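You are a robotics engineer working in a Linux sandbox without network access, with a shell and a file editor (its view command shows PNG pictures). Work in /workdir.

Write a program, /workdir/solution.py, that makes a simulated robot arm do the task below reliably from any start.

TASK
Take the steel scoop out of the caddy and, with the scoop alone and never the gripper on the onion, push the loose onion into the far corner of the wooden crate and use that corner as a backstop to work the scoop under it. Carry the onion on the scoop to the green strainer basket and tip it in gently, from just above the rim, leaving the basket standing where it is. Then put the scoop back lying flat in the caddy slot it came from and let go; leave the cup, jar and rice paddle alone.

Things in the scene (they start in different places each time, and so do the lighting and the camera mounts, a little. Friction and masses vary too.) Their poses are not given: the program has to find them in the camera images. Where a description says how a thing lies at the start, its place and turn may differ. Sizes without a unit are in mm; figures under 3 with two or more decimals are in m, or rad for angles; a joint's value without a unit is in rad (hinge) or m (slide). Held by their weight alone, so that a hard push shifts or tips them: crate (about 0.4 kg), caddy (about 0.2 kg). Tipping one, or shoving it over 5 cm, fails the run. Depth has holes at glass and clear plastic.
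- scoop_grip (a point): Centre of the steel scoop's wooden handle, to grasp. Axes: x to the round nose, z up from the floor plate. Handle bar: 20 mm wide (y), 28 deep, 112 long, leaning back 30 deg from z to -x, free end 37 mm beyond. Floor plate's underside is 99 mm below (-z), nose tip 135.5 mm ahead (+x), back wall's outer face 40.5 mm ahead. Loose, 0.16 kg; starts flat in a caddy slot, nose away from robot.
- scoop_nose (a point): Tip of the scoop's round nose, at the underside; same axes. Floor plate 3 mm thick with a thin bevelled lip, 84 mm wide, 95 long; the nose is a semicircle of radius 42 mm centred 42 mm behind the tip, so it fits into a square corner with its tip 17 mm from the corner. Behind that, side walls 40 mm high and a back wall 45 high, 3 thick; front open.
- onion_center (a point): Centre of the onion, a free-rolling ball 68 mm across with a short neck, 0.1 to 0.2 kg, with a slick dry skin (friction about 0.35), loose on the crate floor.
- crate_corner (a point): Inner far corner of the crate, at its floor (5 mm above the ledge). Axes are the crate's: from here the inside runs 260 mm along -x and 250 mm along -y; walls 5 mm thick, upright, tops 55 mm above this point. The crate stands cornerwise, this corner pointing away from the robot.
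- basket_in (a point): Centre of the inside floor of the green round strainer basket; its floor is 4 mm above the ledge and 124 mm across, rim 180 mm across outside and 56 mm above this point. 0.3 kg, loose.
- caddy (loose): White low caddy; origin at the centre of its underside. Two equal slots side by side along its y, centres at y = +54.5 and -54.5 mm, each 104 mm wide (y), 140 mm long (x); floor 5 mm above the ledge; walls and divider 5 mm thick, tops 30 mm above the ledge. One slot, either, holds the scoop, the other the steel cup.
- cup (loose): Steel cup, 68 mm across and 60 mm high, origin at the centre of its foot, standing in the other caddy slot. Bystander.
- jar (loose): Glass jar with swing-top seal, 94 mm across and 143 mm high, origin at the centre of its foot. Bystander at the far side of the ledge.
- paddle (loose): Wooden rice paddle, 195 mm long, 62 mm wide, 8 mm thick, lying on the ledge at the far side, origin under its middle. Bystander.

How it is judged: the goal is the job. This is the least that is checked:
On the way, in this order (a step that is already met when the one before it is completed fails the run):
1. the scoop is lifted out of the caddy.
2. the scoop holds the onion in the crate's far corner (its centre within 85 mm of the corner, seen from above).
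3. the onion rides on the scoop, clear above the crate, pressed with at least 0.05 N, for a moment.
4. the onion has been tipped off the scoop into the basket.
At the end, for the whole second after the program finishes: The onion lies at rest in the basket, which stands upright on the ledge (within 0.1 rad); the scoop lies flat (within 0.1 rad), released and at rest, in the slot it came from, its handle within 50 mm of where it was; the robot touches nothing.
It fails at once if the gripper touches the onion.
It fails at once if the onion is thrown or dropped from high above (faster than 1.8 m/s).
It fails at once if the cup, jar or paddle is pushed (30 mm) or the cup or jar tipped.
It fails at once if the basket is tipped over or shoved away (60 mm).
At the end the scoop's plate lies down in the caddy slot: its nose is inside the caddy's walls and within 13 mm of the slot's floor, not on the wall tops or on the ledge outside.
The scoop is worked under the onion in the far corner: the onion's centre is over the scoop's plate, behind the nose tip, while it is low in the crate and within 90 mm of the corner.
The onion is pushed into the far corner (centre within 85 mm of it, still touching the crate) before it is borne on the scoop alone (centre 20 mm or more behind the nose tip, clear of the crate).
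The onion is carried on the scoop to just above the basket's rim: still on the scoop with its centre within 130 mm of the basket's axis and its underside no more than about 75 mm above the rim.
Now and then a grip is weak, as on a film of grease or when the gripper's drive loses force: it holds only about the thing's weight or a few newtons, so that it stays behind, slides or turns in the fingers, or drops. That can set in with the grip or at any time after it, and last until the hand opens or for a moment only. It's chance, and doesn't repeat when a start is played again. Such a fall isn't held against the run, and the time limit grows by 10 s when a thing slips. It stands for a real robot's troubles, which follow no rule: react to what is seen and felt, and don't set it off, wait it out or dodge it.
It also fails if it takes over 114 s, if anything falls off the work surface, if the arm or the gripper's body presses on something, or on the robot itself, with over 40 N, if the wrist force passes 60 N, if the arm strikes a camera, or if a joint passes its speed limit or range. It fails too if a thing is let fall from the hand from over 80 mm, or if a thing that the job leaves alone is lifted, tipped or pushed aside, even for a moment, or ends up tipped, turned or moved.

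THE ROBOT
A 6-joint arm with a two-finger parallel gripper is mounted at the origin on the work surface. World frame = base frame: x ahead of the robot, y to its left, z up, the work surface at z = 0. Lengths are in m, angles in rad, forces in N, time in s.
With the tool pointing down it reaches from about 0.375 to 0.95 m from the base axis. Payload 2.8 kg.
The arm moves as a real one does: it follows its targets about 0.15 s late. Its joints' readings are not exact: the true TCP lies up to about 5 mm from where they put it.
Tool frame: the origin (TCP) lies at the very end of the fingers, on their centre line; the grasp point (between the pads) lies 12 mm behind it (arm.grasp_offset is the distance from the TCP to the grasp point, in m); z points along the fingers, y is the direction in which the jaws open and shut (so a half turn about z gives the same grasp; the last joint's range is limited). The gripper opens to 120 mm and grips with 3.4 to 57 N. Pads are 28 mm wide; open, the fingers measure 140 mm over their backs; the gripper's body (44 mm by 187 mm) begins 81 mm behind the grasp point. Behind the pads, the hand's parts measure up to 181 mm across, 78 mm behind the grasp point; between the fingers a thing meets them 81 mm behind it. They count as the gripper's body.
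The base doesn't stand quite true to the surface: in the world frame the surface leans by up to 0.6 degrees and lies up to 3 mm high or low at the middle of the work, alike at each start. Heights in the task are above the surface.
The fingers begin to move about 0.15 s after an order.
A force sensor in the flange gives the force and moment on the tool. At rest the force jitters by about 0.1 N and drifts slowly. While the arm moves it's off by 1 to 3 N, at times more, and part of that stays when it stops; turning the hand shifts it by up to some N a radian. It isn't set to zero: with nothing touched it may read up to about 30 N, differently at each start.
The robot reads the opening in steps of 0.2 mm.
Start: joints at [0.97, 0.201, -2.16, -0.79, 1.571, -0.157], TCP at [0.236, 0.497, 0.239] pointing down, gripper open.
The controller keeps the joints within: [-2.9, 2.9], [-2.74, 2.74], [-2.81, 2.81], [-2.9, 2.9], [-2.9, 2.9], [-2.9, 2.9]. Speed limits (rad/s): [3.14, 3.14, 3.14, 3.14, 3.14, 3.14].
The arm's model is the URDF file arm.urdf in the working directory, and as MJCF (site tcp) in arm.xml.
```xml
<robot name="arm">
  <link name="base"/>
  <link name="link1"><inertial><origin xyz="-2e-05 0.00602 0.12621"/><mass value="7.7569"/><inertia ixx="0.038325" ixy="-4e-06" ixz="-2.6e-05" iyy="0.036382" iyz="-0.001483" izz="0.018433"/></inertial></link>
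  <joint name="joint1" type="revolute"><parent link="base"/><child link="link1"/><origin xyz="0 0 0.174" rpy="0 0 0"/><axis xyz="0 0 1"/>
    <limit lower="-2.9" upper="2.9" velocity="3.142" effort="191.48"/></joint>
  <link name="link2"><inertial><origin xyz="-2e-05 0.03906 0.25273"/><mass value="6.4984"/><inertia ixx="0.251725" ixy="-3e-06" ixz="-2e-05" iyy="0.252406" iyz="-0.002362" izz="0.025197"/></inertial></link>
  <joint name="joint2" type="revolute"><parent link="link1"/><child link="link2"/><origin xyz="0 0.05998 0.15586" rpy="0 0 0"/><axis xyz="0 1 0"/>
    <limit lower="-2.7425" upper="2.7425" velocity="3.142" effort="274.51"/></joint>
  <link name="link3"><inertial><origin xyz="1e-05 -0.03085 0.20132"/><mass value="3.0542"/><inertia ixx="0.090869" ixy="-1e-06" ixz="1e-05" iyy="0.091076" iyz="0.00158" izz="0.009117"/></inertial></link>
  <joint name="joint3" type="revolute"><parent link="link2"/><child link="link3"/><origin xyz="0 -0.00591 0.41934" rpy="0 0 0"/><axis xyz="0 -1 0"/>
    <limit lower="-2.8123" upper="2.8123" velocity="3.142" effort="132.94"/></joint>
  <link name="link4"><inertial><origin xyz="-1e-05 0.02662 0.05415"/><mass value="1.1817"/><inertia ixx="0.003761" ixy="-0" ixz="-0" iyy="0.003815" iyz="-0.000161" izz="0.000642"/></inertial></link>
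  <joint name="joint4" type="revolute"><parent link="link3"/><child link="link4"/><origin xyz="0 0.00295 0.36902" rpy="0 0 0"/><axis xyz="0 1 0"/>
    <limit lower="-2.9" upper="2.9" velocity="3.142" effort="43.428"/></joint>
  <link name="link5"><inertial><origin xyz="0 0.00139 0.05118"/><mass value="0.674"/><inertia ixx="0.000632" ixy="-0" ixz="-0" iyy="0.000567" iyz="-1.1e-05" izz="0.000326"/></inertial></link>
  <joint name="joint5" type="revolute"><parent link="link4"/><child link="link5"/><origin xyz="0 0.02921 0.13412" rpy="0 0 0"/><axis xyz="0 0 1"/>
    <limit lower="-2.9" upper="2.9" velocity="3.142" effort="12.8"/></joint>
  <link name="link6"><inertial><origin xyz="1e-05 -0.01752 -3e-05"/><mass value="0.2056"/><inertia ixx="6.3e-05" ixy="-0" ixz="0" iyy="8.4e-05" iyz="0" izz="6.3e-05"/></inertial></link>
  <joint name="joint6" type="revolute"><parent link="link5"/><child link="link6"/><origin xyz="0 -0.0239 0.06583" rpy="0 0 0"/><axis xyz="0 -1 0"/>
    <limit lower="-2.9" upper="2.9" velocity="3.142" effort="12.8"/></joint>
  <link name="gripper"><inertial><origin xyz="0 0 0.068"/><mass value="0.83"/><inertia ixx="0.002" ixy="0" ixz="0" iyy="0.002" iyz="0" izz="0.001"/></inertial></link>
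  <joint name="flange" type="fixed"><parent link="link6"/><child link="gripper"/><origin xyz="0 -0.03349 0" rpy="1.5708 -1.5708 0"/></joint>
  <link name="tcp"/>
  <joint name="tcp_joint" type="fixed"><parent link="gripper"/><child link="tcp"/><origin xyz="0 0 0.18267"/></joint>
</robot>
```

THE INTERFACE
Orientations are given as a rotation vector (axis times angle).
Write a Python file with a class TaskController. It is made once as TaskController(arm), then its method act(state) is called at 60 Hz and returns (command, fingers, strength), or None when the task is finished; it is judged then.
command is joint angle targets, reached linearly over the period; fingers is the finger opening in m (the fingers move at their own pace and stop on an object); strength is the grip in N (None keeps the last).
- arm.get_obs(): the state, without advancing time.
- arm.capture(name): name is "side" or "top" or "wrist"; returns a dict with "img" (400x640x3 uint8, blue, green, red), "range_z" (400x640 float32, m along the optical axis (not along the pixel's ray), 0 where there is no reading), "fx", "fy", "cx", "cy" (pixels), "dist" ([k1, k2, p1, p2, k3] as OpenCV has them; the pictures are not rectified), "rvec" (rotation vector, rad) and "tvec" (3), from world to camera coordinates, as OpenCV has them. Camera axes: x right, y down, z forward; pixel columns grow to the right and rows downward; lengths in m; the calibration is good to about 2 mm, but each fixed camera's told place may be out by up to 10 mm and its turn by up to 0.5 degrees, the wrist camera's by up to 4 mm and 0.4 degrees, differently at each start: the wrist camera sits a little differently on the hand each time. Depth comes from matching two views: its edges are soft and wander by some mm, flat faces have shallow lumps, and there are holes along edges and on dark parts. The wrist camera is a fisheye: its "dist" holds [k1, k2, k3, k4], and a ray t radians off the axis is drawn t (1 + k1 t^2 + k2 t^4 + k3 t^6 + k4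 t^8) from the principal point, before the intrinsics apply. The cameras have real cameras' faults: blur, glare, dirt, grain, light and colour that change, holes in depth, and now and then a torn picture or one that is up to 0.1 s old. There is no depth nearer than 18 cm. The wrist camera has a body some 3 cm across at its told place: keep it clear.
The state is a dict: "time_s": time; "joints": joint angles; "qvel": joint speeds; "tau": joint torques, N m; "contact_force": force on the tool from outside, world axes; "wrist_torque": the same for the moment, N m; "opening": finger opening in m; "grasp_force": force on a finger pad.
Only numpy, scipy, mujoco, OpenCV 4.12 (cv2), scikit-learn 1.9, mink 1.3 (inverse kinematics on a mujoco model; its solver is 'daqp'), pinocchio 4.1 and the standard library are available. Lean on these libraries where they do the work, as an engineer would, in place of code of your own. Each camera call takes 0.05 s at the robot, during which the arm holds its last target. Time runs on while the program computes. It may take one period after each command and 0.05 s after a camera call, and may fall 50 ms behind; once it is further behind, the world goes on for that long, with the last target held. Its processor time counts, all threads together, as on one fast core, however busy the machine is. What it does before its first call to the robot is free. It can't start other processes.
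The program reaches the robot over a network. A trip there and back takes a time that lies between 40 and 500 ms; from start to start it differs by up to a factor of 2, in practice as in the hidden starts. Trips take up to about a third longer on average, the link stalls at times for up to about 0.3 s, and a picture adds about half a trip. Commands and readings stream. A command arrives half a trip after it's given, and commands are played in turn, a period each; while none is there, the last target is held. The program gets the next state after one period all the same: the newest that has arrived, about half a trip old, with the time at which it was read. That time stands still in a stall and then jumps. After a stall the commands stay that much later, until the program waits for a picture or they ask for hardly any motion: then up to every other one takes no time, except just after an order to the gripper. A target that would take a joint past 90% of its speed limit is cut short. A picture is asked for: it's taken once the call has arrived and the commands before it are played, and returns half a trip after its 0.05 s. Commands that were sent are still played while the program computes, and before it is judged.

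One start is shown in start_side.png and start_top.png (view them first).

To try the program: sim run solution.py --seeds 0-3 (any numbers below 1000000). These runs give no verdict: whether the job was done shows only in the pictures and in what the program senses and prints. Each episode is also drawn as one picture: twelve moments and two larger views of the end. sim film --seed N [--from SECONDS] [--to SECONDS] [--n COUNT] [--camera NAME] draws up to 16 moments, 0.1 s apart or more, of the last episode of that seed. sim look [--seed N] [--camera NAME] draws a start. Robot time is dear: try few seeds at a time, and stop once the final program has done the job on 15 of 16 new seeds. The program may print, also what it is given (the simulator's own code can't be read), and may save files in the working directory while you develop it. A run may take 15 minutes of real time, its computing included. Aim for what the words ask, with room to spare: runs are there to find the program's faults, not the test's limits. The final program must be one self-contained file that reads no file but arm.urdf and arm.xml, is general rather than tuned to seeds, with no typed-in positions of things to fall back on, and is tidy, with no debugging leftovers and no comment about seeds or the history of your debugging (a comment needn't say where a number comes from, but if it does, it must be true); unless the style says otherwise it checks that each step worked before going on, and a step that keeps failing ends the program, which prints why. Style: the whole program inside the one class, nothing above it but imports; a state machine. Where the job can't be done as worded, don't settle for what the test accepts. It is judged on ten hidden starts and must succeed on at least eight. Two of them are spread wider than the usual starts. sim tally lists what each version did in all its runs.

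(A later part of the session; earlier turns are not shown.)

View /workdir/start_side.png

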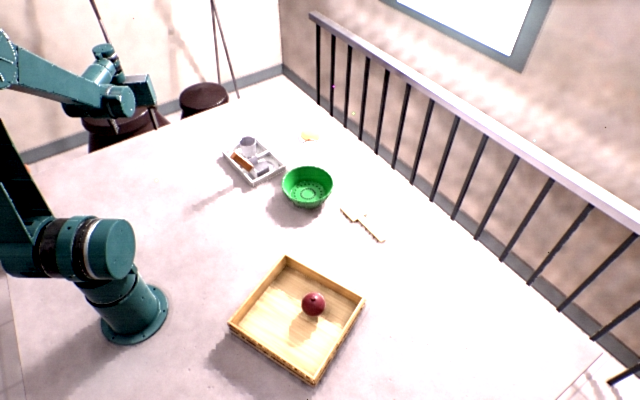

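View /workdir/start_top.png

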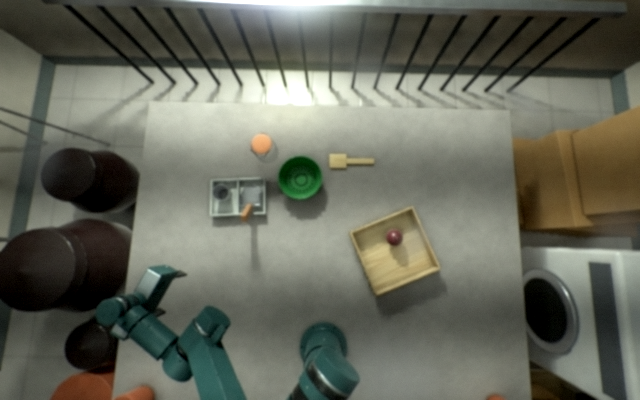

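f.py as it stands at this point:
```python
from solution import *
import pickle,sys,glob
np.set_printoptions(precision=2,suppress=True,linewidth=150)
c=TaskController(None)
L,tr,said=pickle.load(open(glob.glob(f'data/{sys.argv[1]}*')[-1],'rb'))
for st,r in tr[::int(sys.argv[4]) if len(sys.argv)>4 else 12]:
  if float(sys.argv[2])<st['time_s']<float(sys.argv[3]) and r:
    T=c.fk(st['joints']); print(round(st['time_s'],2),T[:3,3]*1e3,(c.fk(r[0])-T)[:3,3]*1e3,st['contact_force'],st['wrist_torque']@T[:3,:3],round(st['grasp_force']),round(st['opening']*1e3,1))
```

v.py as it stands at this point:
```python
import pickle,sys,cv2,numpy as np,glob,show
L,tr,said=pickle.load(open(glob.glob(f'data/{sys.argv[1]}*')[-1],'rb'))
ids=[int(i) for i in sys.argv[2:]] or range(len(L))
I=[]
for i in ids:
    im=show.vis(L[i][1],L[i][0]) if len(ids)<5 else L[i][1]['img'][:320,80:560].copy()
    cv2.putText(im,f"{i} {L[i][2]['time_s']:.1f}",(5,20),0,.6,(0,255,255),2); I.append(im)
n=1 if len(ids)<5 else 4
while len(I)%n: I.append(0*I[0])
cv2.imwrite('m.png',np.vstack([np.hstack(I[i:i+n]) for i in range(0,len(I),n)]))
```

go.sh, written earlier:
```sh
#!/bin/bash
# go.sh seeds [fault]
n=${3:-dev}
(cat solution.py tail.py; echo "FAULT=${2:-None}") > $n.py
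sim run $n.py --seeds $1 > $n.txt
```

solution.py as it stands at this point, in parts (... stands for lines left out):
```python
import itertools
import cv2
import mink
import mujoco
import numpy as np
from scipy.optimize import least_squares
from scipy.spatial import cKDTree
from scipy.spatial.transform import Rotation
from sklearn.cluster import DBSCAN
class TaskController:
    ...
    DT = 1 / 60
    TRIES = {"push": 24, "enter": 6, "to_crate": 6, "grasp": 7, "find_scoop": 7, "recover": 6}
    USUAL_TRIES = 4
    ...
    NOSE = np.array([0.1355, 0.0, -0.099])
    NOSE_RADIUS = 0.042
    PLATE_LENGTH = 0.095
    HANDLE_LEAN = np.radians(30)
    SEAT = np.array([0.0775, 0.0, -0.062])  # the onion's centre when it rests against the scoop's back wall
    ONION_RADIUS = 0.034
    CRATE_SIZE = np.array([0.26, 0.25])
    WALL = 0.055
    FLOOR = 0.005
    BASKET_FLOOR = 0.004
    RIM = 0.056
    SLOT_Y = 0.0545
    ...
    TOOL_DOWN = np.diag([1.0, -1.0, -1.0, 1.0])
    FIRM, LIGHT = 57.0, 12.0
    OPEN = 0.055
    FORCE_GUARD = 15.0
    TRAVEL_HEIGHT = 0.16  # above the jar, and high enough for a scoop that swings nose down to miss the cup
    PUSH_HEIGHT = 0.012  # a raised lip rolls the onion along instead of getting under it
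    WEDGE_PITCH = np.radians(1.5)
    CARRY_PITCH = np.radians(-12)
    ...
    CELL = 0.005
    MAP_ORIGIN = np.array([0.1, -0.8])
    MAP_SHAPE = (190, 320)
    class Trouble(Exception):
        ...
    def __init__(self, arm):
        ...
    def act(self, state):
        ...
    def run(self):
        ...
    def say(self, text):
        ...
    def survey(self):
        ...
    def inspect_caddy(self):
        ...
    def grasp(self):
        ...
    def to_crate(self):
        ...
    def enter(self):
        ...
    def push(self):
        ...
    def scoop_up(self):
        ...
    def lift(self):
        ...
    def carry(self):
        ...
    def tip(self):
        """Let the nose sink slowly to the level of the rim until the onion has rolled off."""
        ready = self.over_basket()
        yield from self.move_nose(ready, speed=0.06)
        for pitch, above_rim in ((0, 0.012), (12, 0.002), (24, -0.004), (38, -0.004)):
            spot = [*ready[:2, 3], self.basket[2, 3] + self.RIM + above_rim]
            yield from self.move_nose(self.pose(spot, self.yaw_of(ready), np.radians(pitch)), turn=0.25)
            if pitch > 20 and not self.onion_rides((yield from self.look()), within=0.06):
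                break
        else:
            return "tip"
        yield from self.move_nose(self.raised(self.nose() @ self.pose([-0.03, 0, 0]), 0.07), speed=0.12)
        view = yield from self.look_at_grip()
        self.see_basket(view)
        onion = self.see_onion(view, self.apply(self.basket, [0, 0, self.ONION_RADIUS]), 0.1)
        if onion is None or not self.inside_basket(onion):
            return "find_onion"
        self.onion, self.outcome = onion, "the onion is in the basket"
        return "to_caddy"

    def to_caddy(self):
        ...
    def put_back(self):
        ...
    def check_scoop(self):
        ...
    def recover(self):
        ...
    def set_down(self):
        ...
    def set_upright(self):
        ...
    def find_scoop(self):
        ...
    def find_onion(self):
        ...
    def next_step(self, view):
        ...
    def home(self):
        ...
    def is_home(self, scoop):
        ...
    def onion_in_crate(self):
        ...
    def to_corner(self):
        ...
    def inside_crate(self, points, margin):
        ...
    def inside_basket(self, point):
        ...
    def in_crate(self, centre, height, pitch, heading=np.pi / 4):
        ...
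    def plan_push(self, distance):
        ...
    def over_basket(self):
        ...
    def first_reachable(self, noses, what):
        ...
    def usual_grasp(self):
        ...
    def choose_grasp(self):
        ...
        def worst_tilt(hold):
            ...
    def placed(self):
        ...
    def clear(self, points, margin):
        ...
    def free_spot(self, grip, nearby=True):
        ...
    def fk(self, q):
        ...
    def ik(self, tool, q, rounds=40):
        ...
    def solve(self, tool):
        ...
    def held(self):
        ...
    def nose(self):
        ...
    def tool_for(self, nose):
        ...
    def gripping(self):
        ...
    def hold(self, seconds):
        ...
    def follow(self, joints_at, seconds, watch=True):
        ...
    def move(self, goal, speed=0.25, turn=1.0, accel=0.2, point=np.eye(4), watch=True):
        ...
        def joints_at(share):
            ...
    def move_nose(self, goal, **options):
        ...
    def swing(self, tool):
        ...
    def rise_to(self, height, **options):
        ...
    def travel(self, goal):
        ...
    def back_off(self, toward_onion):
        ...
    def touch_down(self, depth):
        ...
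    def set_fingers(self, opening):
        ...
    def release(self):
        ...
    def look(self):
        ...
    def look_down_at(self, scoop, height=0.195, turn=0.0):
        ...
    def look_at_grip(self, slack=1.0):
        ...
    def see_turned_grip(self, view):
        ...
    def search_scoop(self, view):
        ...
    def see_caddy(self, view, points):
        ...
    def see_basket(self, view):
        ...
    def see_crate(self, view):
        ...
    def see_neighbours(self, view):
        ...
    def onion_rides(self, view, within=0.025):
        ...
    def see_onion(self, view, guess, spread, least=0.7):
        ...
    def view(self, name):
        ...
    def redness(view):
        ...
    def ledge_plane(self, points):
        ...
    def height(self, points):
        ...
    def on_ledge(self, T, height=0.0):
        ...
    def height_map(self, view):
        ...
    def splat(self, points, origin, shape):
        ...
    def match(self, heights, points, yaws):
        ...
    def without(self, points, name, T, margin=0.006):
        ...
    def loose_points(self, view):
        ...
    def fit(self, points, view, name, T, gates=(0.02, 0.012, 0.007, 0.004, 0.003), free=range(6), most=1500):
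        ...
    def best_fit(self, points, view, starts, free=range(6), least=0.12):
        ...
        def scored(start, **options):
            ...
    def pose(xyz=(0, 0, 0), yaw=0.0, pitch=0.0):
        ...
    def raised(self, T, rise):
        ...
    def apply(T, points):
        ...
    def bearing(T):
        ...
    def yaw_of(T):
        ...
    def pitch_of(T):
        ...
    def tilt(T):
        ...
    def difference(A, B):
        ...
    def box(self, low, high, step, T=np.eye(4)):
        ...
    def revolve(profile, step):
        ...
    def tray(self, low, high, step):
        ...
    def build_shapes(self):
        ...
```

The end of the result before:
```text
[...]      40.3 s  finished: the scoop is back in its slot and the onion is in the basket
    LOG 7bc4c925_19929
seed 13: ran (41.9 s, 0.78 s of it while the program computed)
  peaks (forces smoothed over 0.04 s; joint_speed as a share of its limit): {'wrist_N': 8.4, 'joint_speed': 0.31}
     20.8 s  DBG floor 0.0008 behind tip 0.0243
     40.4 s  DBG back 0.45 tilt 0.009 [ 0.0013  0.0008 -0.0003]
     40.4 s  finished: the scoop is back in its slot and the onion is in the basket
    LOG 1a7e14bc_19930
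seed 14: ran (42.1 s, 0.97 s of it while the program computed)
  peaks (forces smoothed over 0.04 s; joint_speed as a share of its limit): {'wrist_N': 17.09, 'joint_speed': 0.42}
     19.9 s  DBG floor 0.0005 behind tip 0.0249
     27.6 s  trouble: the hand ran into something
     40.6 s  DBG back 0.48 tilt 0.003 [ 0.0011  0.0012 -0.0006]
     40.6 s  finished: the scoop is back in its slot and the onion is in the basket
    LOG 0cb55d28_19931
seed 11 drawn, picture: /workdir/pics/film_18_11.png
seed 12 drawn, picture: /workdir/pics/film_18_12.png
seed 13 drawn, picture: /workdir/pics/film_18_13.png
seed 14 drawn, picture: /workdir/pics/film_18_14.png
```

```bash
cd /workdir; awk '/^seed 14/{p=1}p' dev.txt | sed -n '/lift/,$p' | head -60; python f.py 0cb5 25.5 29.5 4; sim film --seed 14 --from 26 --to 29 --n 12
```

```text
     19.9 s  lift
          # 8 wrist
     22.6 s  DBG grip 0.43 turned 0.3 slid 0.0012
     22.6 s  DBG ball peak 0.45 r 0.0302 res 0.0004
     22.6 s  carry
          # 9 wrist
     24.7 s  DBG grip 0.46 turned 0.3 slid 0.0013
     24.7 s  DBG ball peak 0.43 r 0.0303 res 0.0004
     24.7 s  DBG basket 0.41 [-0.0007 -0.006   0.0053]
     24.7 s  tip
     27.6 s  trouble: the hand ran into something
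     27.6 s  recover
          # 10 wrist
     28.3 s  DBG best of 19: 0.64 tilt 18 at [ 0.471 -0.024  0.201]
     28.3 s  DBG in hand True turned 0.5 slid 0.0020
     28.3 s  DBG ball peak 0.31 r 0.0193 res 0.0006
     28.3 s  to_crate
          # 11 wrist
     30.9 s  DBG grip 0.71 turned 0.3 slid 0.0012
     30.9 s  DBG crate 0.47 [ 0.0017 -0.0004 -0.0007]
     30.9 s  find_onion
          # 12 top
     33.4 s  DBG top onion 0.46
     33.4 s  to_caddy
          # 13 wrist
     34.9 s  DBG grip 0.69 turned 0.3 slid 0.0016
     34.9 s  DBG caddy 0.24 [ 0.0002 -0.0012  0.0003]
     34.9 s  put_back
     40.0 s  check_scoop
          # 14 wrist
     40.6 s  DBG back 0.48 tilt 0.003 [ 0.0011  0.0012 -0.0006]
     40.6 s  finished: the scoop is back in its slot and the onion is in the basket
    LOG 0cb55d28_19931
seed 11 drawn, picture: /workdir/pics/film_18_11.png
seed 12 drawn, picture: /workdir/pics/film_18_12.png
seed 13 drawn, picture: /workdir/pics/film_18_13.png
seed 14 drawn, picture: /workdir/pics/film_18_14.png
4 run
25.54 [413.51 -32.62 153.88] [12.75  1.36  5.43] [ 7.01  6.11 -6.66] [-0.17 -0.55  0.18] 57 19.8
25.61 [415.06 -32.36 154.38] [12.66  1.35  5.19] [ 7.18  6.35 -7.03] [-0.14 -0.5   0.17] 57 19.8
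25.68 [416.77 -32.14 154.91] [12.05  1.3   4.82] [ 6.78  5.94 -6.74] [-0.15 -0.46  0.17] 57 19.8
25.74 [418.56 -31.85 155.41] [10.87  1.11  4.4 ] [ 6.76  6.03 -6.39] [-0.14 -0.42  0.18] 57 19.8
25.81 [420.31 -31.55 155.86] [9.27 0.84 4.05] [ 6.83  6.34 -6.28] [-0.13 -0.38  0.17] 57 19.8
25.88 [421.93 -31.26 156.25] [8.27 0.65 4.27] [ 7.35  6.2  -6.25] [-0.13 -0.34  0.18] 57 19.8
25.94 [423.3  -31.01 156.57] [8.05 0.59 5.07] [ 7.29  6.39 -6.51] [-0.13 -0.31  0.18] 57 19.8
26.01 [424.3  -30.84 156.83] [8.64 0.69 6.31] [ 7.17  6.19 -6.41] [-0.13 -0.28  0.18] 57 19.8
26.07 [424.79 -30.77 156.88] [10.12  0.95  8.02] [ 6.7   5.92 -6.71] [-0.13 -0.31  0.18] 57 19.8
26.14 [425.62 -30.64 157.26] [11.52  1.19  9.52] [ 6.57  6.23 -6.74] [-0.12 -0.32  0.18] 57 19.8
26.21 [427.15 -30.51 158.37] [12.42  1.46 10.33] [ 7.12  6.4  -6.4 ] [-0.13 -0.26  0.18] 57 19.8
26.27 [428.36 -30.25 159.4 ] [13.69  1.61 11.14] [ 7.31  6.12 -6.44] [-0.12 -0.27  0.18] 57 19.8
26.34 [429.85 -29.92 160.68] [14.6   1.68 11.54] [ 6.88  6.   -6.46] [-0.11 -0.26  0.18] 57 19.8
26.41 [431.94 -29.62 162.38] [14.69  1.73 11.28] [ 6.5   6.36 -6.15] [-0.11 -0.22  0.18] 57 19.8
26.48 [434.31 -29.27 164.24] [14.15  1.68 10.57] [ 6.34  5.88 -6.74] [-0.11 -0.18  0.18] 57 19.8
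26.54 [436.77 -28.89 166.09] [12.98  1.52  9.49] [ 6.38  6.32 -6.44] [-0.11 -0.16  0.18] 57 19.8
26.61 [439.23 -28.53 167.85] [11.12  1.26  8.09] [ 7.37  6.8  -5.97] [-0.1  -0.13  0.19] 57 19.8
26.68 [441.54 -28.15 169.71] [9.07 0.92 6.42] [ 6.97  6.14 -7.16] [-0.1  -0.14  0.19] 57 19.8
26.74 [444.1  -27.87 172.08] [7.49 0.8  4.78] [ 6.07  6.13 -6.13] [-0.1  -0.11  0.18] 57 19.8
26.81 [446.75 -27.66 174.57] [6.47 0.86 3.48] [ 6.68  6.31 -4.85] [-0.05  0.1   0.18] 57 19.8
26.88 [448.8  -27.69 176.56] [6.59 1.26 3.  ] [ 6.92  5.7  -4.11] [-0.08  0.14  0.19] 57 19.8
26.94 [449.12 -27.55 177.13] [8.84 1.54 4.16] [ 6.02  6.   -4.84] [-0.08  0.08  0.18] 57 19.8
27.01 [449.85 -27.73 177.55] [10.98  2.2   5.55] [ 4.13  5.58 -0.21] [-0.12 -0.05  0.21] 57 19.8
27.07 [452.58 -27.47 179.11] [11.28  2.44  5.78] [5.76 5.96 0.3 ] [-0.12  0.1   0.21] 57 19.8
27.14 [454.71 -27.41 180.53] [12.17  2.88  6.05] [4.94 5.42 2.29] [-0.17  0.05  0.23] 57 19.8
27.21 [457.39 -27.18 182.34] [12.36  3.12  5.74] [5.01 5.49 3.65] [-0.16  0.01  0.23] 57 19.8
27.27 [460.53 -26.95 184.41] [11.76  3.31  4.92] [4.84 4.8  5.18] [-0.17 -0.03  0.24] 57 19.8
27.34 [463.99 -26.68 186.61] [10.34  3.38  3.67] [5.22 5.21 6.79] [-0.19 -0.08  0.24] 57 19.8
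27.41 [467.6  -26.43 188.82] [7.8  3.31 1.95] [4.32 4.98 8.48] [-0.21 -0.17  0.26] 57 19.8
27.48 [471.16 -26.15 190.91] [ 1.63  1.75 -0.41] [ 4.51  4.76 10.75] [-0.22 -0.27  0.26] 57 19.8
27.54 [474.49 -25.92 192.79] [-4.57  0.32 -2.23] [ 4.16  4.66 12.36] [-0.24 -0.36  0.26] 57 19.8
27.61 [477.39 -25.72 194.38] [-9.79 -0.71 -3.55] [ 4.63  4.66 13.7 ] [-0.25 -0.48  0.27] 57 19.8
27.68 [479.96 -25.57 195.44] [-12.36  -0.85  -4.61] [ 5.68  4.87 12.44] [-0.27 -0.32  0.27] 57 19.8
27.74 [479.39 -25.76 195.07] [-11.79  -0.67  -4.24] [ 3.4   3.86 14.17] [-0.32 -0.64  0.27] 57 19.8
27.81 [477.8  -25.38 193.75] [-10.2   -1.05  -2.93] [5.34 4.67 7.98] [-0.33  0.01  0.3 ] 57 19.8
27.88 [472.74 -24.92 191.96] [-5.15 -1.51 -1.13] [4.6  5.39 5.75] [-0.2  -0.13  0.26] 57 19.8
27.94 [469.91 -24.78 191.06] [-2.32 -1.65 -0.24] [4.68 5.26 3.26] [-0.16 -0.05  0.25] 57 19.8
28.5 [467.24 -26.13 190.34] [ 0.35 -0.3   2.41] [ 6.94  6.   -2.55] [-0.08  0.17  0.21] 57 19.8
28.57 [467.2  -26.23 190.36] [ 0.39 -0.19  7.68] [ 6.5   6.07 -2.87] [-0.07  0.18  0.19] 57 19.8
28.63 [467.21 -26.27 190.42] [ 0.38 -0.15 15.61] [ 6.83  6.07 -2.97] [-0.07  0.19  0.2 ] 57 19.8
28.7 [467.2  -26.31 190.48] [ 0.39 -0.12 25.53] [ 6.86  6.23 -3.38] [-0.07  0.21  0.21] 57 19.8
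28.77 [467.06 -26.27 191.  ] [ 0.53 -0.16 36.29] [ 6.97  6.5  -5.07] [-0.05  0.23  0.19] 57 19.8
28.83 [466.6  -26.25 193.46] [ 0.98 -0.17 45.71] [ 8.28  5.91 -4.51] [-0.11  0.36  0.2 ] 57 19.8
28.9 [463.84 -25.58 197.37] [ 3.74 -0.84 53.6 ] [ 6.06  6.86 -5.86] [0.02 0.16 0.19] 57 19.8
28.97 [464.21 -25.85 205.62] [ 3.38 -0.57 56.36] [ 6.29  5.92 -5.11] [-0.09  0.22  0.2 ] 57 19.8
29.03 [465.34 -25.93 216.12] [ 2.25 -0.49 55.41] [ 6.64  6.53 -4.09] [-0.06  0.27  0.19] 57 19.8
29.1 [465.47 -25.99 227.06] [ 2.12 -0.43 51.84] [ 6.43  6.44 -4.79] [-0.06  0.23  0.19] 57 19.8
29.17 [465.64 -26.02 238.54] [ 1.96 -0.41 44.88] [ 7.    5.88 -4.4 ] [-0.06  0.22  0.19] 57 19.8
29.23 [465.94 -26.06 249.99] [ 1.65 -0.53 34.51] [ 6.92  5.75 -4.53] [-0.06  0.23  0.19] 57 19.8
29.3 [466.19 -26.13 260.62] [ 1.28 -4.24 23.55] [ 7.32  5.54 -4.56] [-0.07  0.22  0.19] 57 19.8
29.37 [466.37 -26.15 269.66] [  0.71 -12.49  13.78] [ 6.39  6.72 -4.72] [-0.06  0.21  0.2 ] 57 19.8
29.43 [466.51 -26.2  276.5 ] [ -0.27 -24.51   5.91] [ 7.11  6.22 -4.22] [-0.07  0.21  0.19] 57 19.8
picture: /workdir/pics/part_0_14.png
```

```bash
cd /workdir; python - <<'E'
s=open('solution.py').read()
s=s.replace("((0, 0.012), (12, 0.002), (24, -0.004), (38, -0.004))","((0, 0.012), (12, 0.012), (24, 0.02), (38, 0.02))")
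s=s.replace('"""Let the nose sink slowly to the level of the rim until the onion has rolled off."""','"""Tilt the scoop slowly until the onion rolls off. The nose stays above the onion, which overtops the rim."""')
open('solution.py','w').write(s)
E
./go.sh 14 "('grasp',1.5,3.4,99)" fa; ./go.sh 15 "('to_crate',1.8,3.4,99)" fb;  ./go.sh 16 "('lift',1.2,3.4,99)" fc; for f in fa fb fc; do grep -vE '#|DBG (ball|crate|onion|grip 0.[4-7]. turned 0)' $f.txt; done
```

```text
seed 14: ran (45.82 s, 0.89 s of it while the program computed)
  peaks (forces smoothed over 0.04 s; joint_speed as a share of its limit): {'wrist_N': 7.66, 'joint_speed': 0.42}
  printed:
      0.0 s  survey
      0.0 s  DBG scores 0.60 0.75 0.81
      0.0 s  inspect_caddy
      2.1 s  DBG caddy 0.33 [-0.0056 -0.0102 -0.0026]
      2.1 s  DBG scoop 0.32
      2.1 s  grasp
    INJECT ('grasp', 1.5, 3.4, 99) 3.5833
      7.3 s  find_scoop
      8.5 s  DBG best of 1: 0.41 tilt 1 at [0.311 0.348 0.102]
      8.5 s  grasp
     12.0 s  to_crate
     15.6 s  enter
     17.8 s  push
     20.1 s  push
     22.2 s  scoop_up
     26.2 s  DBG floor 0.0010 behind tip 0.0252
     26.2 s  lift
     28.9 s  carry
     31.0 s  DBG basket 0.40 [-0.0009 -0.006   0.0052]
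     31.0 s  tip
     35.9 s  DBG basket 0.37 [-0.001   0.0001 -0.    ]
     35.9 s  to_caddy
     38.7 s  DBG caddy 0.24 [-0.0001 -0.0011  0.0002]
     38.7 s  put_back
     43.7 s  check_scoop
     44.4 s  DBG back 0.47 tilt 0.005 [ 0.0008  0.0019 -0.0006]
     44.4 s  finished: the scoop is back in its slot and the onion is in the basket
    LOG 0cb55d28_19984
seed 14 drawn, picture: /workdir/pics/film_19_14.png
1 run
seed 15: ran (57.52 s, 2.42 s of it while the program computed)
  peaks (forces smoothed over 0.04 s; joint_speed as a share of its limit): {'wrist_N': 7.26, 'joint_speed': 0.46}
  printed:
      0.0 s  survey
      0.0 s  DBG scores 0.61 0.73 0.83
      0.0 s  inspect_caddy
      2.3 s  DBG caddy 0.36 [-0.0133 -0.0035 -0.0022]
      2.3 s  DBG scoop 0.35
      2.3 s  grasp
      5.7 s  to_crate
    INJECT ('to_crate', 1.8, 3.4, 99) 7.4667
      7.7 s  trouble: the grip on the scoop has failed
      7.7 s  recover
      8.4 s  DBG best of 19: 0.60 tilt 27 at [ 0.439 -0.047  0.282]
      8.4 s  DBG in hand True turned 21.0 slid 0.0014
      8.4 s  set_down
     14.2 s  find_scoop
     15.3 s  DBG best of 1: -0.32 tilt 1 at [ 0.379 -0.044  0.097]
     15.3 s  DBG best of 84: -0.31 tilt 68 at [ 0.513 -0.108  0.136]
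     17.6 s  DBG best of 1: -0.34 tilt 32 at [ 0.413 -0.057  0.138]
     17.6 s  DBG best of 84: 0.21 tilt 3 at [ 0.46  -0.04   0.102]
     19.9 s  DBG best of 1: 0.34 tilt 1 at [ 0.467 -0.038  0.096]
     19.9 s  grasp
     23.4 s  to_crate
     26.2 s  enter
     28.4 s  push
     30.7 s  push
     32.9 s  scoop_up
     36.9 s  DBG floor 0.0007 behind tip 0.0240
     36.9 s  lift
     39.6 s  carry
     43.2 s  DBG basket 0.40 [-0.0003 -0.0013  0.0017]
     43.2 s  tip
     48.0 s  DBG basket 0.35 [-0.0006  0.0006  0.    ]
     48.0 s  to_caddy
     50.4 s  DBG caddy 0.21 [-0.0044 -0.0045 -0.0034]
     50.4 s  put_back
     55.4 s  check_scoop
     56.1 s  DBG back 0.47 tilt 0.008 [0.0006 0.0016 0.    ]
     56.1 s  finished: the scoop is back in its slot and the onion is in the basket
    LOG 6db8ed3a_20019
seed 15 drawn, picture: /workdir/pics/film_20_15.png
1 run
seed 16: ran (60.43 s, 1.39 s of it while the program computed)
  peaks (forces smoothed over 0.04 s; joint_speed as a share of its limit): {'wrist_N': 5.67, 'joint_speed': 0.42}
  printed:
      0.0 s  survey
      0.0 s  DBG scores 0.61 0.74 0.84
      0.0 s  inspect_caddy
      2.3 s  DBG caddy 0.35 [-0.0074  0.0052 -0.001 ]
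      2.3 s  DBG scoop 0.35
      2.3 s  grasp
      5.6 s  to_crate
      9.4 s  enter
     11.7 s  push
     13.9 s  push
     16.0 s  scoop_up
     20.5 s  DBG floor 0.0003 behind tip 0.0218
     20.5 s  lift
    INJECT ('lift', 1.2, 3.4, 99) 21.6833
     21.9 s  trouble: the grip on the scoop has failed
     21.9 s  recover
     22.6 s  DBG best of 19: 0.58 tilt 12 at [ 0.445 -0.35   0.125]
     22.6 s  DBG in hand True turned 23.6 slid 0.0010
     22.6 s  set_down
     26.1 s  find_scoop
     27.3 s  DBG best of 1: 0.44 tilt 1 at [ 0.423 -0.342  0.102]
     27.3 s  grasp
     30.8 s  DBG grip 0.70 turned 1.2 slid 0.0037
     30.8 s  to_crate
     32.2 s  enter
     34.4 s  push
     35.5 s  scoop_up
     39.8 s  DBG floor -0.0005 behind tip 0.0121
     39.8 s  lift
     42.5 s  carry
     45.8 s  DBG basket 0.42 [-0.0024 -0.0032 -0.0004]
     45.8 s  tip
     50.6 s  DBG basket 0.38 [0.0034 0.0033 0.    ]
     50.6 s  to_caddy
     53.3 s  DBG caddy 0.24 [ 0.0005 -0.0008  0.    ]
     53.3 s  put_back
     58.3 s  check_scoop
     59.0 s  DBG back 0.48 tilt 0.005 [ 0.0008  0.0006 -0.0004]
     59.0 s  finished: the scoop is back in its slot and the onion is in the basket
    LOG e6e401b5_20056
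seed 16 drawn, picture: /workdir/pics/film_21_16.png
1 run
```

```bash
cd /workdir; python v.py 6db8 3 4 5 6 7 8 9 16; cp m.png m1.png; python v.py e6e4 7 8 9 10 11 12 13 14 15 16 17 18; sim film --seed 15 --from 7.4 --to 15 --n 12 --camera side; grep -A12 "35.5 s" fc.txt
```

View /workdir/m1.png

View /workdir/m.png

```text
picture: /workdir/pics/part_1_15.png
     35.5 s  DBG grip 0.67 turned 0.1 slid 0.0006
     35.5 s  DBG crate 0.49 [ 0.0044 -0.001  -0.0001]
     35.5 s  DBG ball peak 0.41 r 0.0304 res 0.0007
     35.5 s  DBG onion [-0.0315 -0.0301]
     35.5 s  scoop_up
          # 14 wrist
     39.8 s  DBG crate 0.44 [ 0.0095 -0.0021 -0.0002]
     39.8 s  DBG ball peak 0.47 r 0.0315 res 0.0012
     39.8 s  DBG onion [-0.0297 -0.0284]
     39.8 s  DBG floor -0.0005 behind tip 0.0121
     39.8 s  lift
          # 15 wrist
     42.5 s  DBG grip 0.44 turned 0.3 slid 0.0011
     42.5 s  DBG ball peak 0.41 r 0.0305 res 0.0005
     42.5 s  carry
          # 16 wrist
     45.8 s  DBG grip 0.47 turned 0.3 slid 0.0010
```

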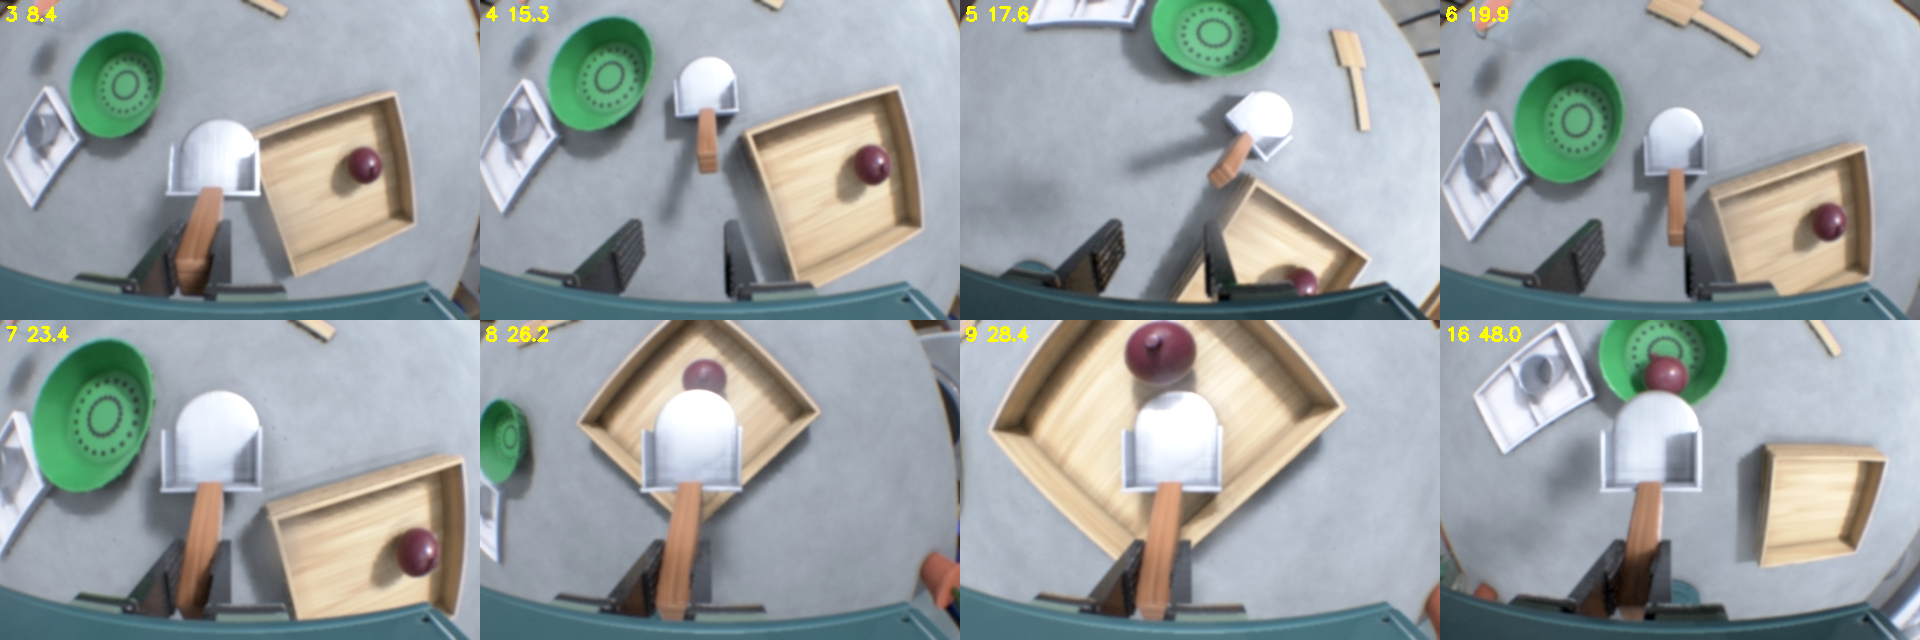

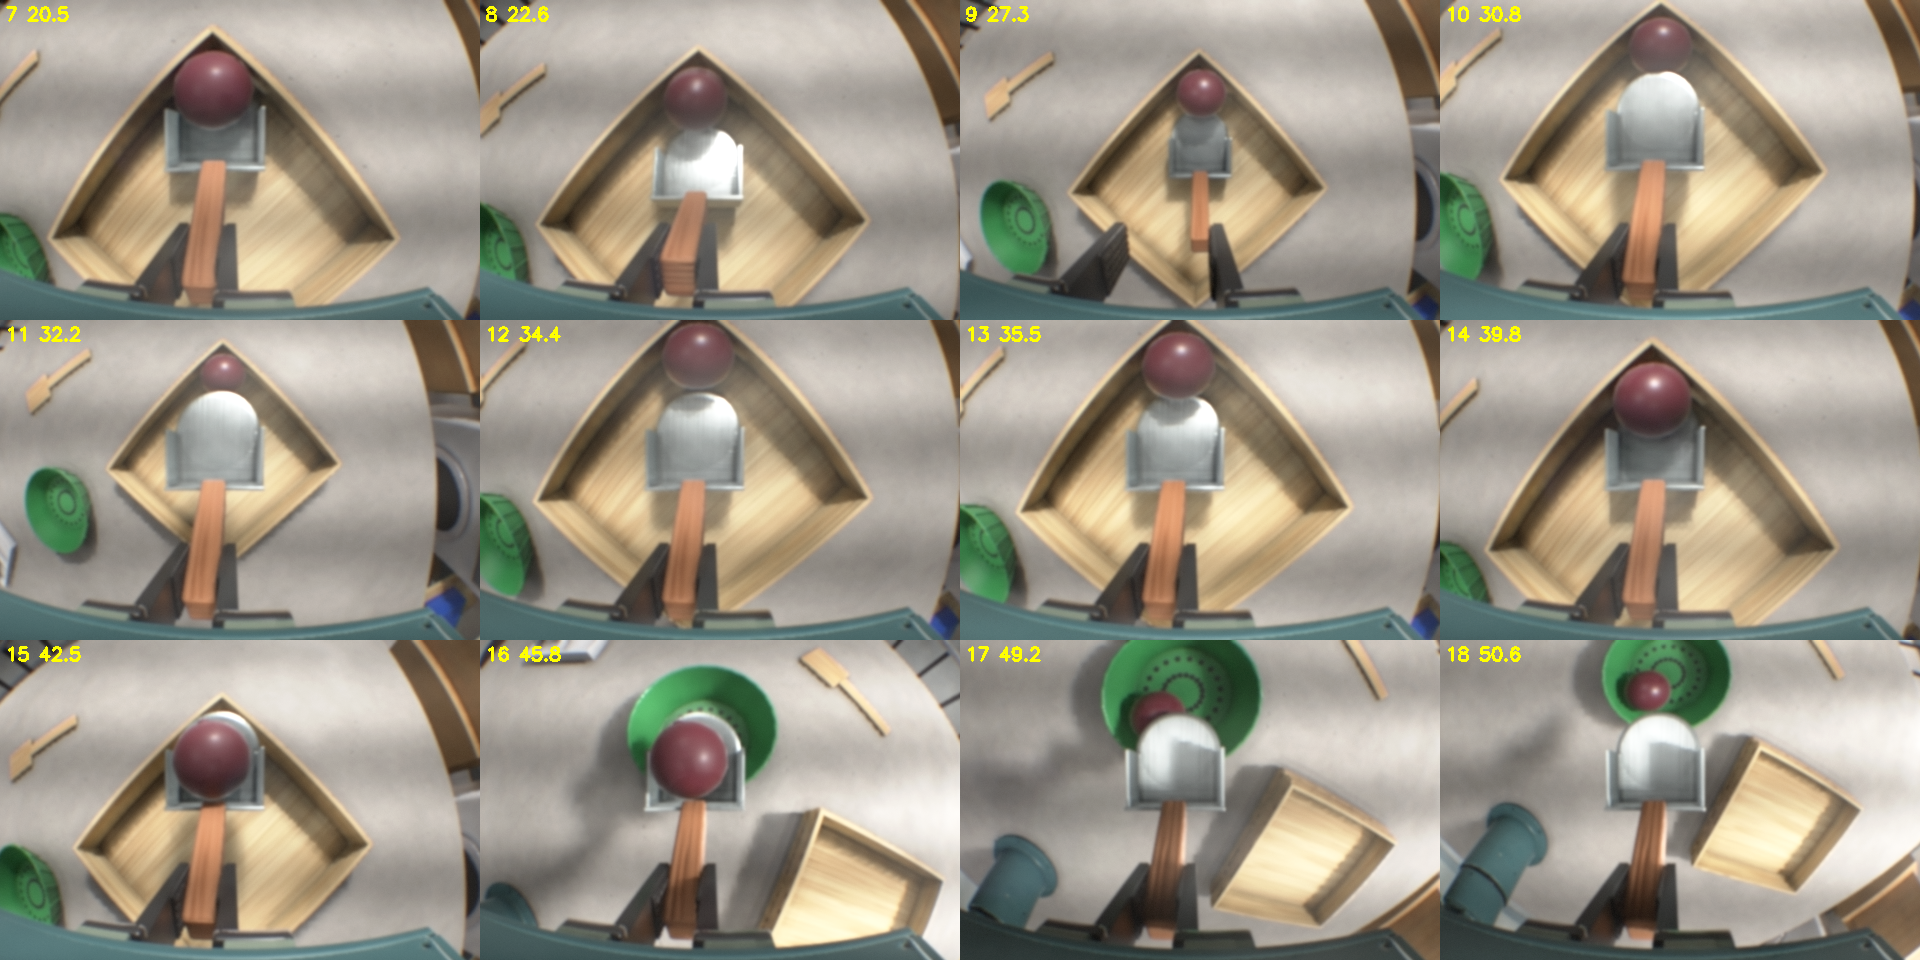

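View /workdir/pics/part_1_15.png

```bash
cd /workdir; python f.py e6e4 38.2 39.8 3; echo; python f.py e6e4 19 20.5 3; echo;  python f.py 6db8 8 14 10
```

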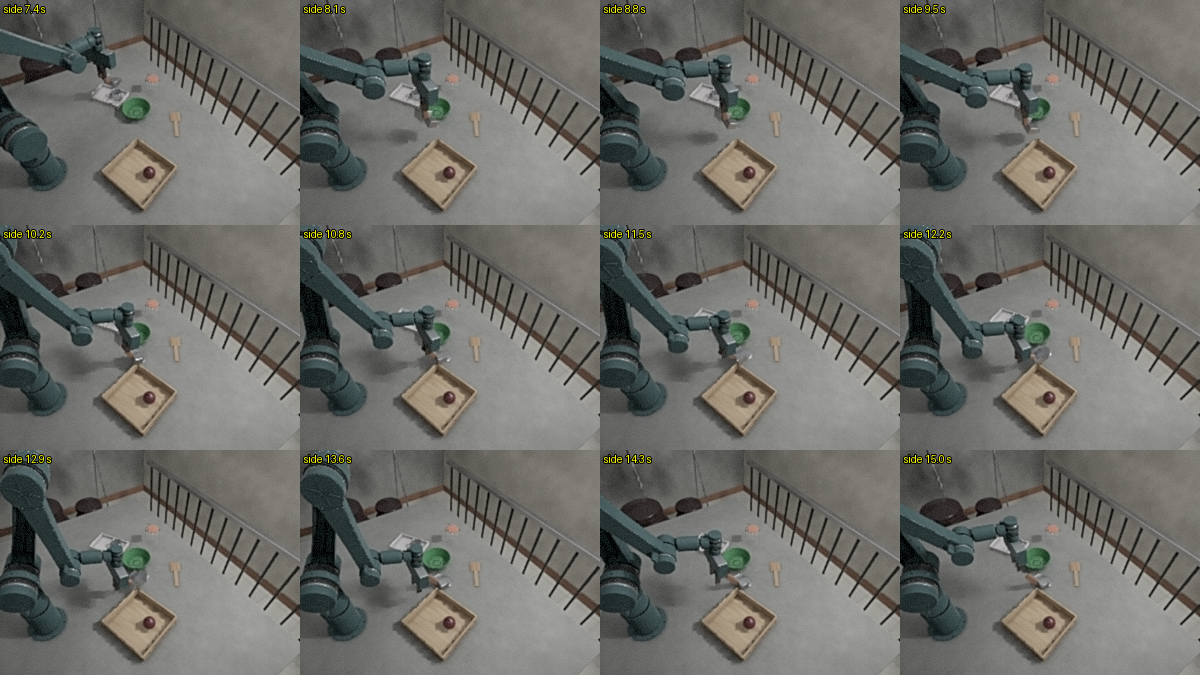

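```text
38.23 [ 425.77 -345.43   94.9 ] [-0.04 -0.03 -1.22] [3.33 0.89 5.69] [-0.09 -0.11 -0.03] 57 19.8
38.28 [ 425.78 -345.43   94.7 ] [-0.05 -0.03 -1.22] [3.02 0.55 5.72] [-0.09 -0.11 -0.03] 57 19.8
38.33 [ 425.77 -345.44   94.5 ] [-0.04 -0.03 -1.22] [2.91 0.69 5.84] [-0.09 -0.12 -0.03] 57 19.8
38.38 [ 425.77 -345.44   94.3 ] [-0.04 -0.03 -1.22] [2.97 0.76 6.16] [-0.09 -0.11 -0.03] 57 19.8
38.43 [ 425.85 -345.49   94.19] [-0.12  0.03 -1.31] [3.21 1.   6.33] [-0.08 -0.09 -0.04] 57 19.8
38.48 [ 425.93 -345.55   94.09] [-0.2   0.08 -1.41] [3.02 0.61 6.74] [-0.08 -0.07 -0.04] 57 19.8
38.53 [ 425.97 -345.6    93.95] [-0.24  0.13 -1.47] [2.76 0.91 7.04] [-0.08 -0.04 -0.04] 57 19.8
38.58 [ 426.07 -345.67   93.86] [-0.34  0.21  0.7 ] [2.96 0.98 7.2 ] [-0.07 -0.02 -0.04] 57 19.8
38.63 [ 426.12 -345.71   93.73] [-0.4   0.25  0.82] [2.71 1.16 7.64] [-0.07 -0.01 -0.03] 57 19.8
38.68 [ 426.19 -345.8    93.62] [-0.46  0.34  0.94] [2.7  1.22 7.97] [-0.07  0.03 -0.04] 57 19.8
38.73 [ 426.24 -345.83   93.48] [-0.51  0.37  1.08] [2.26 1.09 8.42] [-0.07  0.05 -0.04] 57 19.8
38.78 [ 426.3  -345.88   93.36] [-0.58  0.42  1.2 ] [2.74 1.14 9.01] [-0.09  0.1  -0.03] 57 19.8
38.83 [ 426.33 -345.87   93.41] [-0.17  0.27  1.14] [2.56 0.81 8.48] [-0.08  0.14 -0.02] 57 19.8
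38.88 [ 426.31 -345.85   93.38] [ 5.71 -1.54  1.06] [2.77 0.79 8.23] [-0.11  0.17 -0.02] 57 19.8
38.93 [ 426.33 -345.88   93.4 ] [16.46 -4.8   0.84] [2.82 0.73 8.38] [-0.08  0.14 -0.04] 57 19.8
38.98 [ 426.33 -345.86   93.4 ] [29.67 -8.91  0.59] [2.46 0.83 8.59] [-0.11  0.14 -0.02] 57 19.8
39.03 [ 426.3  -345.87   93.39] [ 42.91 -12.94   0.36] [2.84 1.07 8.37] [-0.09  0.14 -0.03] 57 19.8
39.08 [ 426.27 -345.76   93.3 ] [ 53.69 -16.36   0.24] [2.87 0.44 9.2 ] [-0.24  0.4   0.04] 57 19.8
39.13 [ 426.24 -345.99   93.06] [ 59.59 -17.94   0.37] [-1.41  1.85 12.99] [-0.13  0.04 -0.02] 57 19.8
39.18 [ 431.09 -348.39   93.85] [ 55.17 -15.68  -0.42] [-0.55  1.82 10.62] [-0.13 -0.15 -0.03] 57 19.8
39.23 [ 440.18 -351.67   94.04] [ 46.09 -12.4   -0.61] [0.87 1.52 7.32] [-0.04 -0.1  -0.02] 57 19.8
39.28 [ 451.05 -355.63   93.99] [35.21 -8.44 -0.56] [1.94 0.69 7.45] [-0.09 -0.03 -0.02] 57 19.8
39.33 [ 461.87 -359.49   93.89] [24.4  -4.58 -0.47] [1.46 1.05 8.41] [-0.17 -0.32 -0.03] 57 19.8
39.38 [ 470.76 -362.27   93.79] [15.5  -1.8  -0.37] [3.56 0.73 7.64] [-0.07 -0.11 -0.03] 57 19.8
39.43 [ 476.34 -363.7    93.6 ] [ 9.93 -0.37 -0.18] [3.47 1.34 7.91] [-0.07  0.02 -0.02] 57 19.8
39.48 [ 479.32 -364.45   93.49] [ 6.94  0.38 -0.06] [2.77 0.83 8.6 ] [-0.12 -0.01 -0.  ] 57 19.8

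19.01 [ 403.89 -338.76   92.73] [-0.12  0.12 -1.37] [2.96 1.07 6.48] [-0.08 -0.07 -0.02] 57 19.8
19.06 [ 403.95 -338.81   92.61] [-0.18  0.17 -1.44] [2.77 1.19 6.84] [-0.08 -0.05 -0.03] 57 19.8
19.11 [ 404.03 -338.89   92.51] [-0.26  0.24 -1.54] [2.74 1.03 7.44] [-0.07 -0.03 -0.03] 57 19.8
19.16 [ 404.1  -338.94   92.38] [-0.34  0.3   0.77] [2.58 1.02 7.76] [-0.07 -0.   -0.03] 57 19.8
19.21 [ 404.19 -339.01   92.27] [-0.43  0.37  0.88] [2.56 1.09 8.23] [-0.07  0.02 -0.03] 57 19.8
19.26 [ 404.24 -339.06   92.14] [-0.48  0.42  1.01] [2.32 0.97 8.62] [-0.07  0.04 -0.04] 57 19.8
19.31 [ 404.31 -339.1    92.01] [-0.55  0.46  1.14] [2.24 1.6  9.29] [-0.06  0.08 -0.03] 57 19.8
19.36 [ 404.34 -339.11   92.02] [-0.58  0.47  1.13] [3.02 1.12 8.66] [-0.09  0.19 -0.02] 57 19.8
19.41 [ 404.36 -339.11   92.03] [ 1.62 -0.22  1.09] [2.92 1.38 8.73] [-0.09  0.13 -0.01] 57 19.8
19.46 [ 404.34 -339.11   92.  ] [ 7.61 -2.1   1.03] [2.81 1.45 9.  ] [-0.07  0.14 -0.03] 57 19.8
19.51 [ 404.35 -339.11   92.03] [16.29 -4.85  0.85] [2.81 1.23 8.94] [-0.09  0.15 -0.02] 57 19.8
19.56 [ 404.33 -339.11   92.  ] [26.71 -8.13  0.72] [2.86 1.01 8.81] [-0.08  0.16 -0.02] 57 19.8
19.61 [ 404.33 -339.09   92.  ] [ 37.8  -11.64   0.54] [3.24 1.14 9.39] [-0.14  0.25  0.  ] 57 19.8
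19.66 [ 404.15 -338.93   91.76] [ 48.72 -15.2    0.6 ] [ 2.99  0.26 10.28] [-0.34  0.6   0.08] 57 19.8
19.71 [ 404.64 -339.59   91.77] [ 57.6  -17.5    0.44] [-1.47  1.44 13.28] [-0.14 -0.   -0.06] 57 19.8
19.76 [ 409.74 -341.86   92.65] [ 59.49 -17.44  -0.55] [1.39 0.85 8.36] [-0.19 -0.14 -0.01] 57 19.8
19.81 [ 417.35 -344.42   92.67] [ 55.47 -16.01  -0.63] [2.01 1.84 6.81] [-0.05 -0.11 -0.02] 57 19.8
19.86 [ 426.46 -347.81   92.69] [ 46.61 -12.71  -0.66] [2.13 1.02 6.31] [-0.08 -0.09  0.  ] 57 19.8
19.91 [ 436.44 -351.18   92.58] [36.63 -9.34 -0.54] [2.28 2.49 8.98] [ 0.1  -0.38 -0.01] 57 19.8
19.96 [ 445.8  -354.61   92.49] [27.27 -5.9  -0.46] [1.31 1.05 8.03] [-0.08 -0.34 -0.02] 57 19.8
20.01 [ 454.6  -357.35   92.35] [18.47 -3.17 -0.31] [3.75 1.23 7.06] [-0.14 -0.04  0.  ] 57 19.8
20.06 [ 461.16 -359.21   92.24] [11.91 -1.31 -0.2 ] [3.92 0.9  6.38] [-0.09  0.02 -0.02] 57 19.8
20.11 [ 465.03 -360.33   92.11] [ 8.04 -0.18 -0.08] [2.58 0.59 7.97] [-0.11 -0.02 -0.02] 57 19.8
20.16 [ 467.43 -360.81   92.07] [ 5.64  0.3  -0.03] [2.42 1.03 7.92] [-0.14 -0.03  0.  ] 57 19.8
20.48 [ 472.06 -360.62   91.96] [0.72 0.25 0.12] [2.1  0.51 7.91] [-0.22 -0.06  0.04] 57 19.8

8.07 [442.62 -44.88 273.83] [-7.22 -7.86 -4.32] [-2.2  -4.91  4.69] [0.05 0.18 0.09] 3 20.0
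8.78 [435.6  -52.7  269.86] [-0.17 -0.09 -4.27] [-1.52 -4.11  4.11] [0.21 0.27 0.08] 3 20.0
8.94 [435.29 -52.74 269.58] [  0.23  -0.19 -14.56] [-1.51 -4.01  4.02] [0.2  0.28 0.08] 3 20.0
9.11 [434.46 -52.6  265.57] [  1.18  -0.54 -25.98] [-1.08 -4.16  4.33] [0.21 0.28 0.08] 3 20.0
9.28 [435.02 -53.11 253.57] [  0.79  -0.27 -32.47] [-1.45 -4.06  4.4 ] [0.22 0.27 0.08] 3 20.0
9.44 [435.18 -53.62 237.44] [  0.79  -0.02 -36.08] [-1.48 -4.09  3.58] [0.2  0.28 0.08] 3 20.0
9.61 [435.38 -54.2  218.98] [  0.75   0.3  -36.82] [-2.19 -4.23  3.68] [0.2  0.28 0.07] 3 20.0
9.78 [435.64 -54.52 199.38] [  0.64   0.39 -34.09] [-1.54 -4.67  3.92] [0.21 0.29 0.07] 3 20.0
9.94 [436.04 -54.85 180.61] [  0.35   0.56 -28.05] [-1.07 -3.74  4.97] [0.18 0.41 0.09] 3 20.0
10.11 [436.77 -55.24 164.62] [ -0.32   0.85 -18.86] [-1.82 -4.09  6.51] [0.19 0.35 0.06] 3 20.0
10.28 [437.54 -55.43 153.05] [-1.09  1.03 -8.93] [-2.1  -3.68  9.6 ] [0.17 0.23 0.07] 3 20.5
10.44 [437.13 -54.93 146.79] [-0.68  0.53 -6.94] [-2.7  -3.08 10.39] [0.2  0.05 0.09] 3 21.9
10.61 [437.66 -54.98 144.65] [-1.2   0.58 -8.85] [-2.86 -2.96 12.05] [ 0.23 -0.03  0.11] 3 22.3
10.78 [437.44 -54.94 140.3 ] [-3.98  0.79 -6.71] [-2.89 -3.19 11.24] [ 0.2  -0.01  0.1 ] 3 23.0
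10.94 [437.14 -54.85 136.48] [-11.     1.29  -6.92] [-1.6  -3.61  8.9 ] [0.13 0.36 0.07] 3 23.7
11.11 [432.73 -54.2  133.38] [-13.72   1.22  -8.22] [-1.45 -3.32  8.72] [0.16 0.36 0.08] 3 24.2
11.28 [425.37 -53.5  129.1 ] [-13.24   1.09  -8.69] [-0.76 -3.27  8.72] [0.12 0.35 0.07] 3 24.4
11.44 [418.33 -52.87 124.62] [-12.85   1.01  -9.29] [-1.36 -3.97  8.31] [0.11 0.32 0.08] 3 24.2
11.61 [411.46 -52.25 119.78] [-12.37   0.91  -9.85] [-1.19 -3.61  8.31] [0.08 0.34 0.08] 3 23.7
11.78 [404.8  -51.62 114.6 ] [-11.82   0.79 -10.4 ] [-1.41 -4.    7.51] [0.06 0.28 0.11] 3 23.0
11.94 [398.54 -51.05 109.16] [-11.37   0.7  -10.99] [-1.58 -4.39  6.97] [0.03 0.32 0.11] 3 22.8
12.11 [392.56 -50.68 103.47] [-10.9    0.79 -11.6 ] [-1.91 -4.65  7.15] [0.01 0.37 0.11] 3 22.3
12.28 [386.89 -50.35  97.48] [-10.41   0.91 -12.19] [-1.06 -4.67  6.57] [-0.03  0.46  0.11] 3 22.1
12.44 [381.39 -49.94  91.12] [-5.41  0.54 -6.5 ] [-0.92 -4.41  6.74] [-0.03  0.44  0.12] 3 21.9
12.61 [376.29 -49.3   85.15] [-0.32 -0.1  -0.53] [-1.64 -4.57  6.  ] [-0.    0.39  0.12] 3 21.6
12.78 [375.99 -49.48  84.65] [-0.02  0.07 -0.03] [-1.63 -4.45  6.47] [-0.11  0.31  0.31] 12 21.2
12.94 [375.92 -49.48  84.57] [0.06 0.07 0.04] [-1.89 -5.09  5.66] [0.1  0.25 0.08] 0 21.9
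13.11 [376.29 -49.29  84.79] [-0.31 -0.12 -0.17] [-1.62 -4.19  5.73] [0.21 0.27 0.08] 0 52.2
13.28 [376.17 -49.34  84.69] [-0.19 -0.06 -0.08] [-1.62 -4.42  5.28] [0.18 0.26 0.09] 0 55.0
13.44 [376.18 -49.31  84.71] [ 0.04 -0.12  3.98] [-1.68 -4.36  5.23] [0.19 0.27 0.08] 0 55.0
13.61 [376.22 -49.34  84.73] [ 1.2  -0.25 24.44] [-1.61 -4.13  5.33] [0.19 0.27 0.08] 0 55.0
13.78 [373.74 -48.45  88.94] [ 5.41 -1.36 48.91] [-1.6  -4.08  4.33] [0.2  0.26 0.09] 0 55.0
13.94 [372.01 -47.86 108.41] [ 8.71 -2.14 56.1 ] [-1.73 -3.5   4.74] [0.17 0.27 0.07] 0 55.0
```

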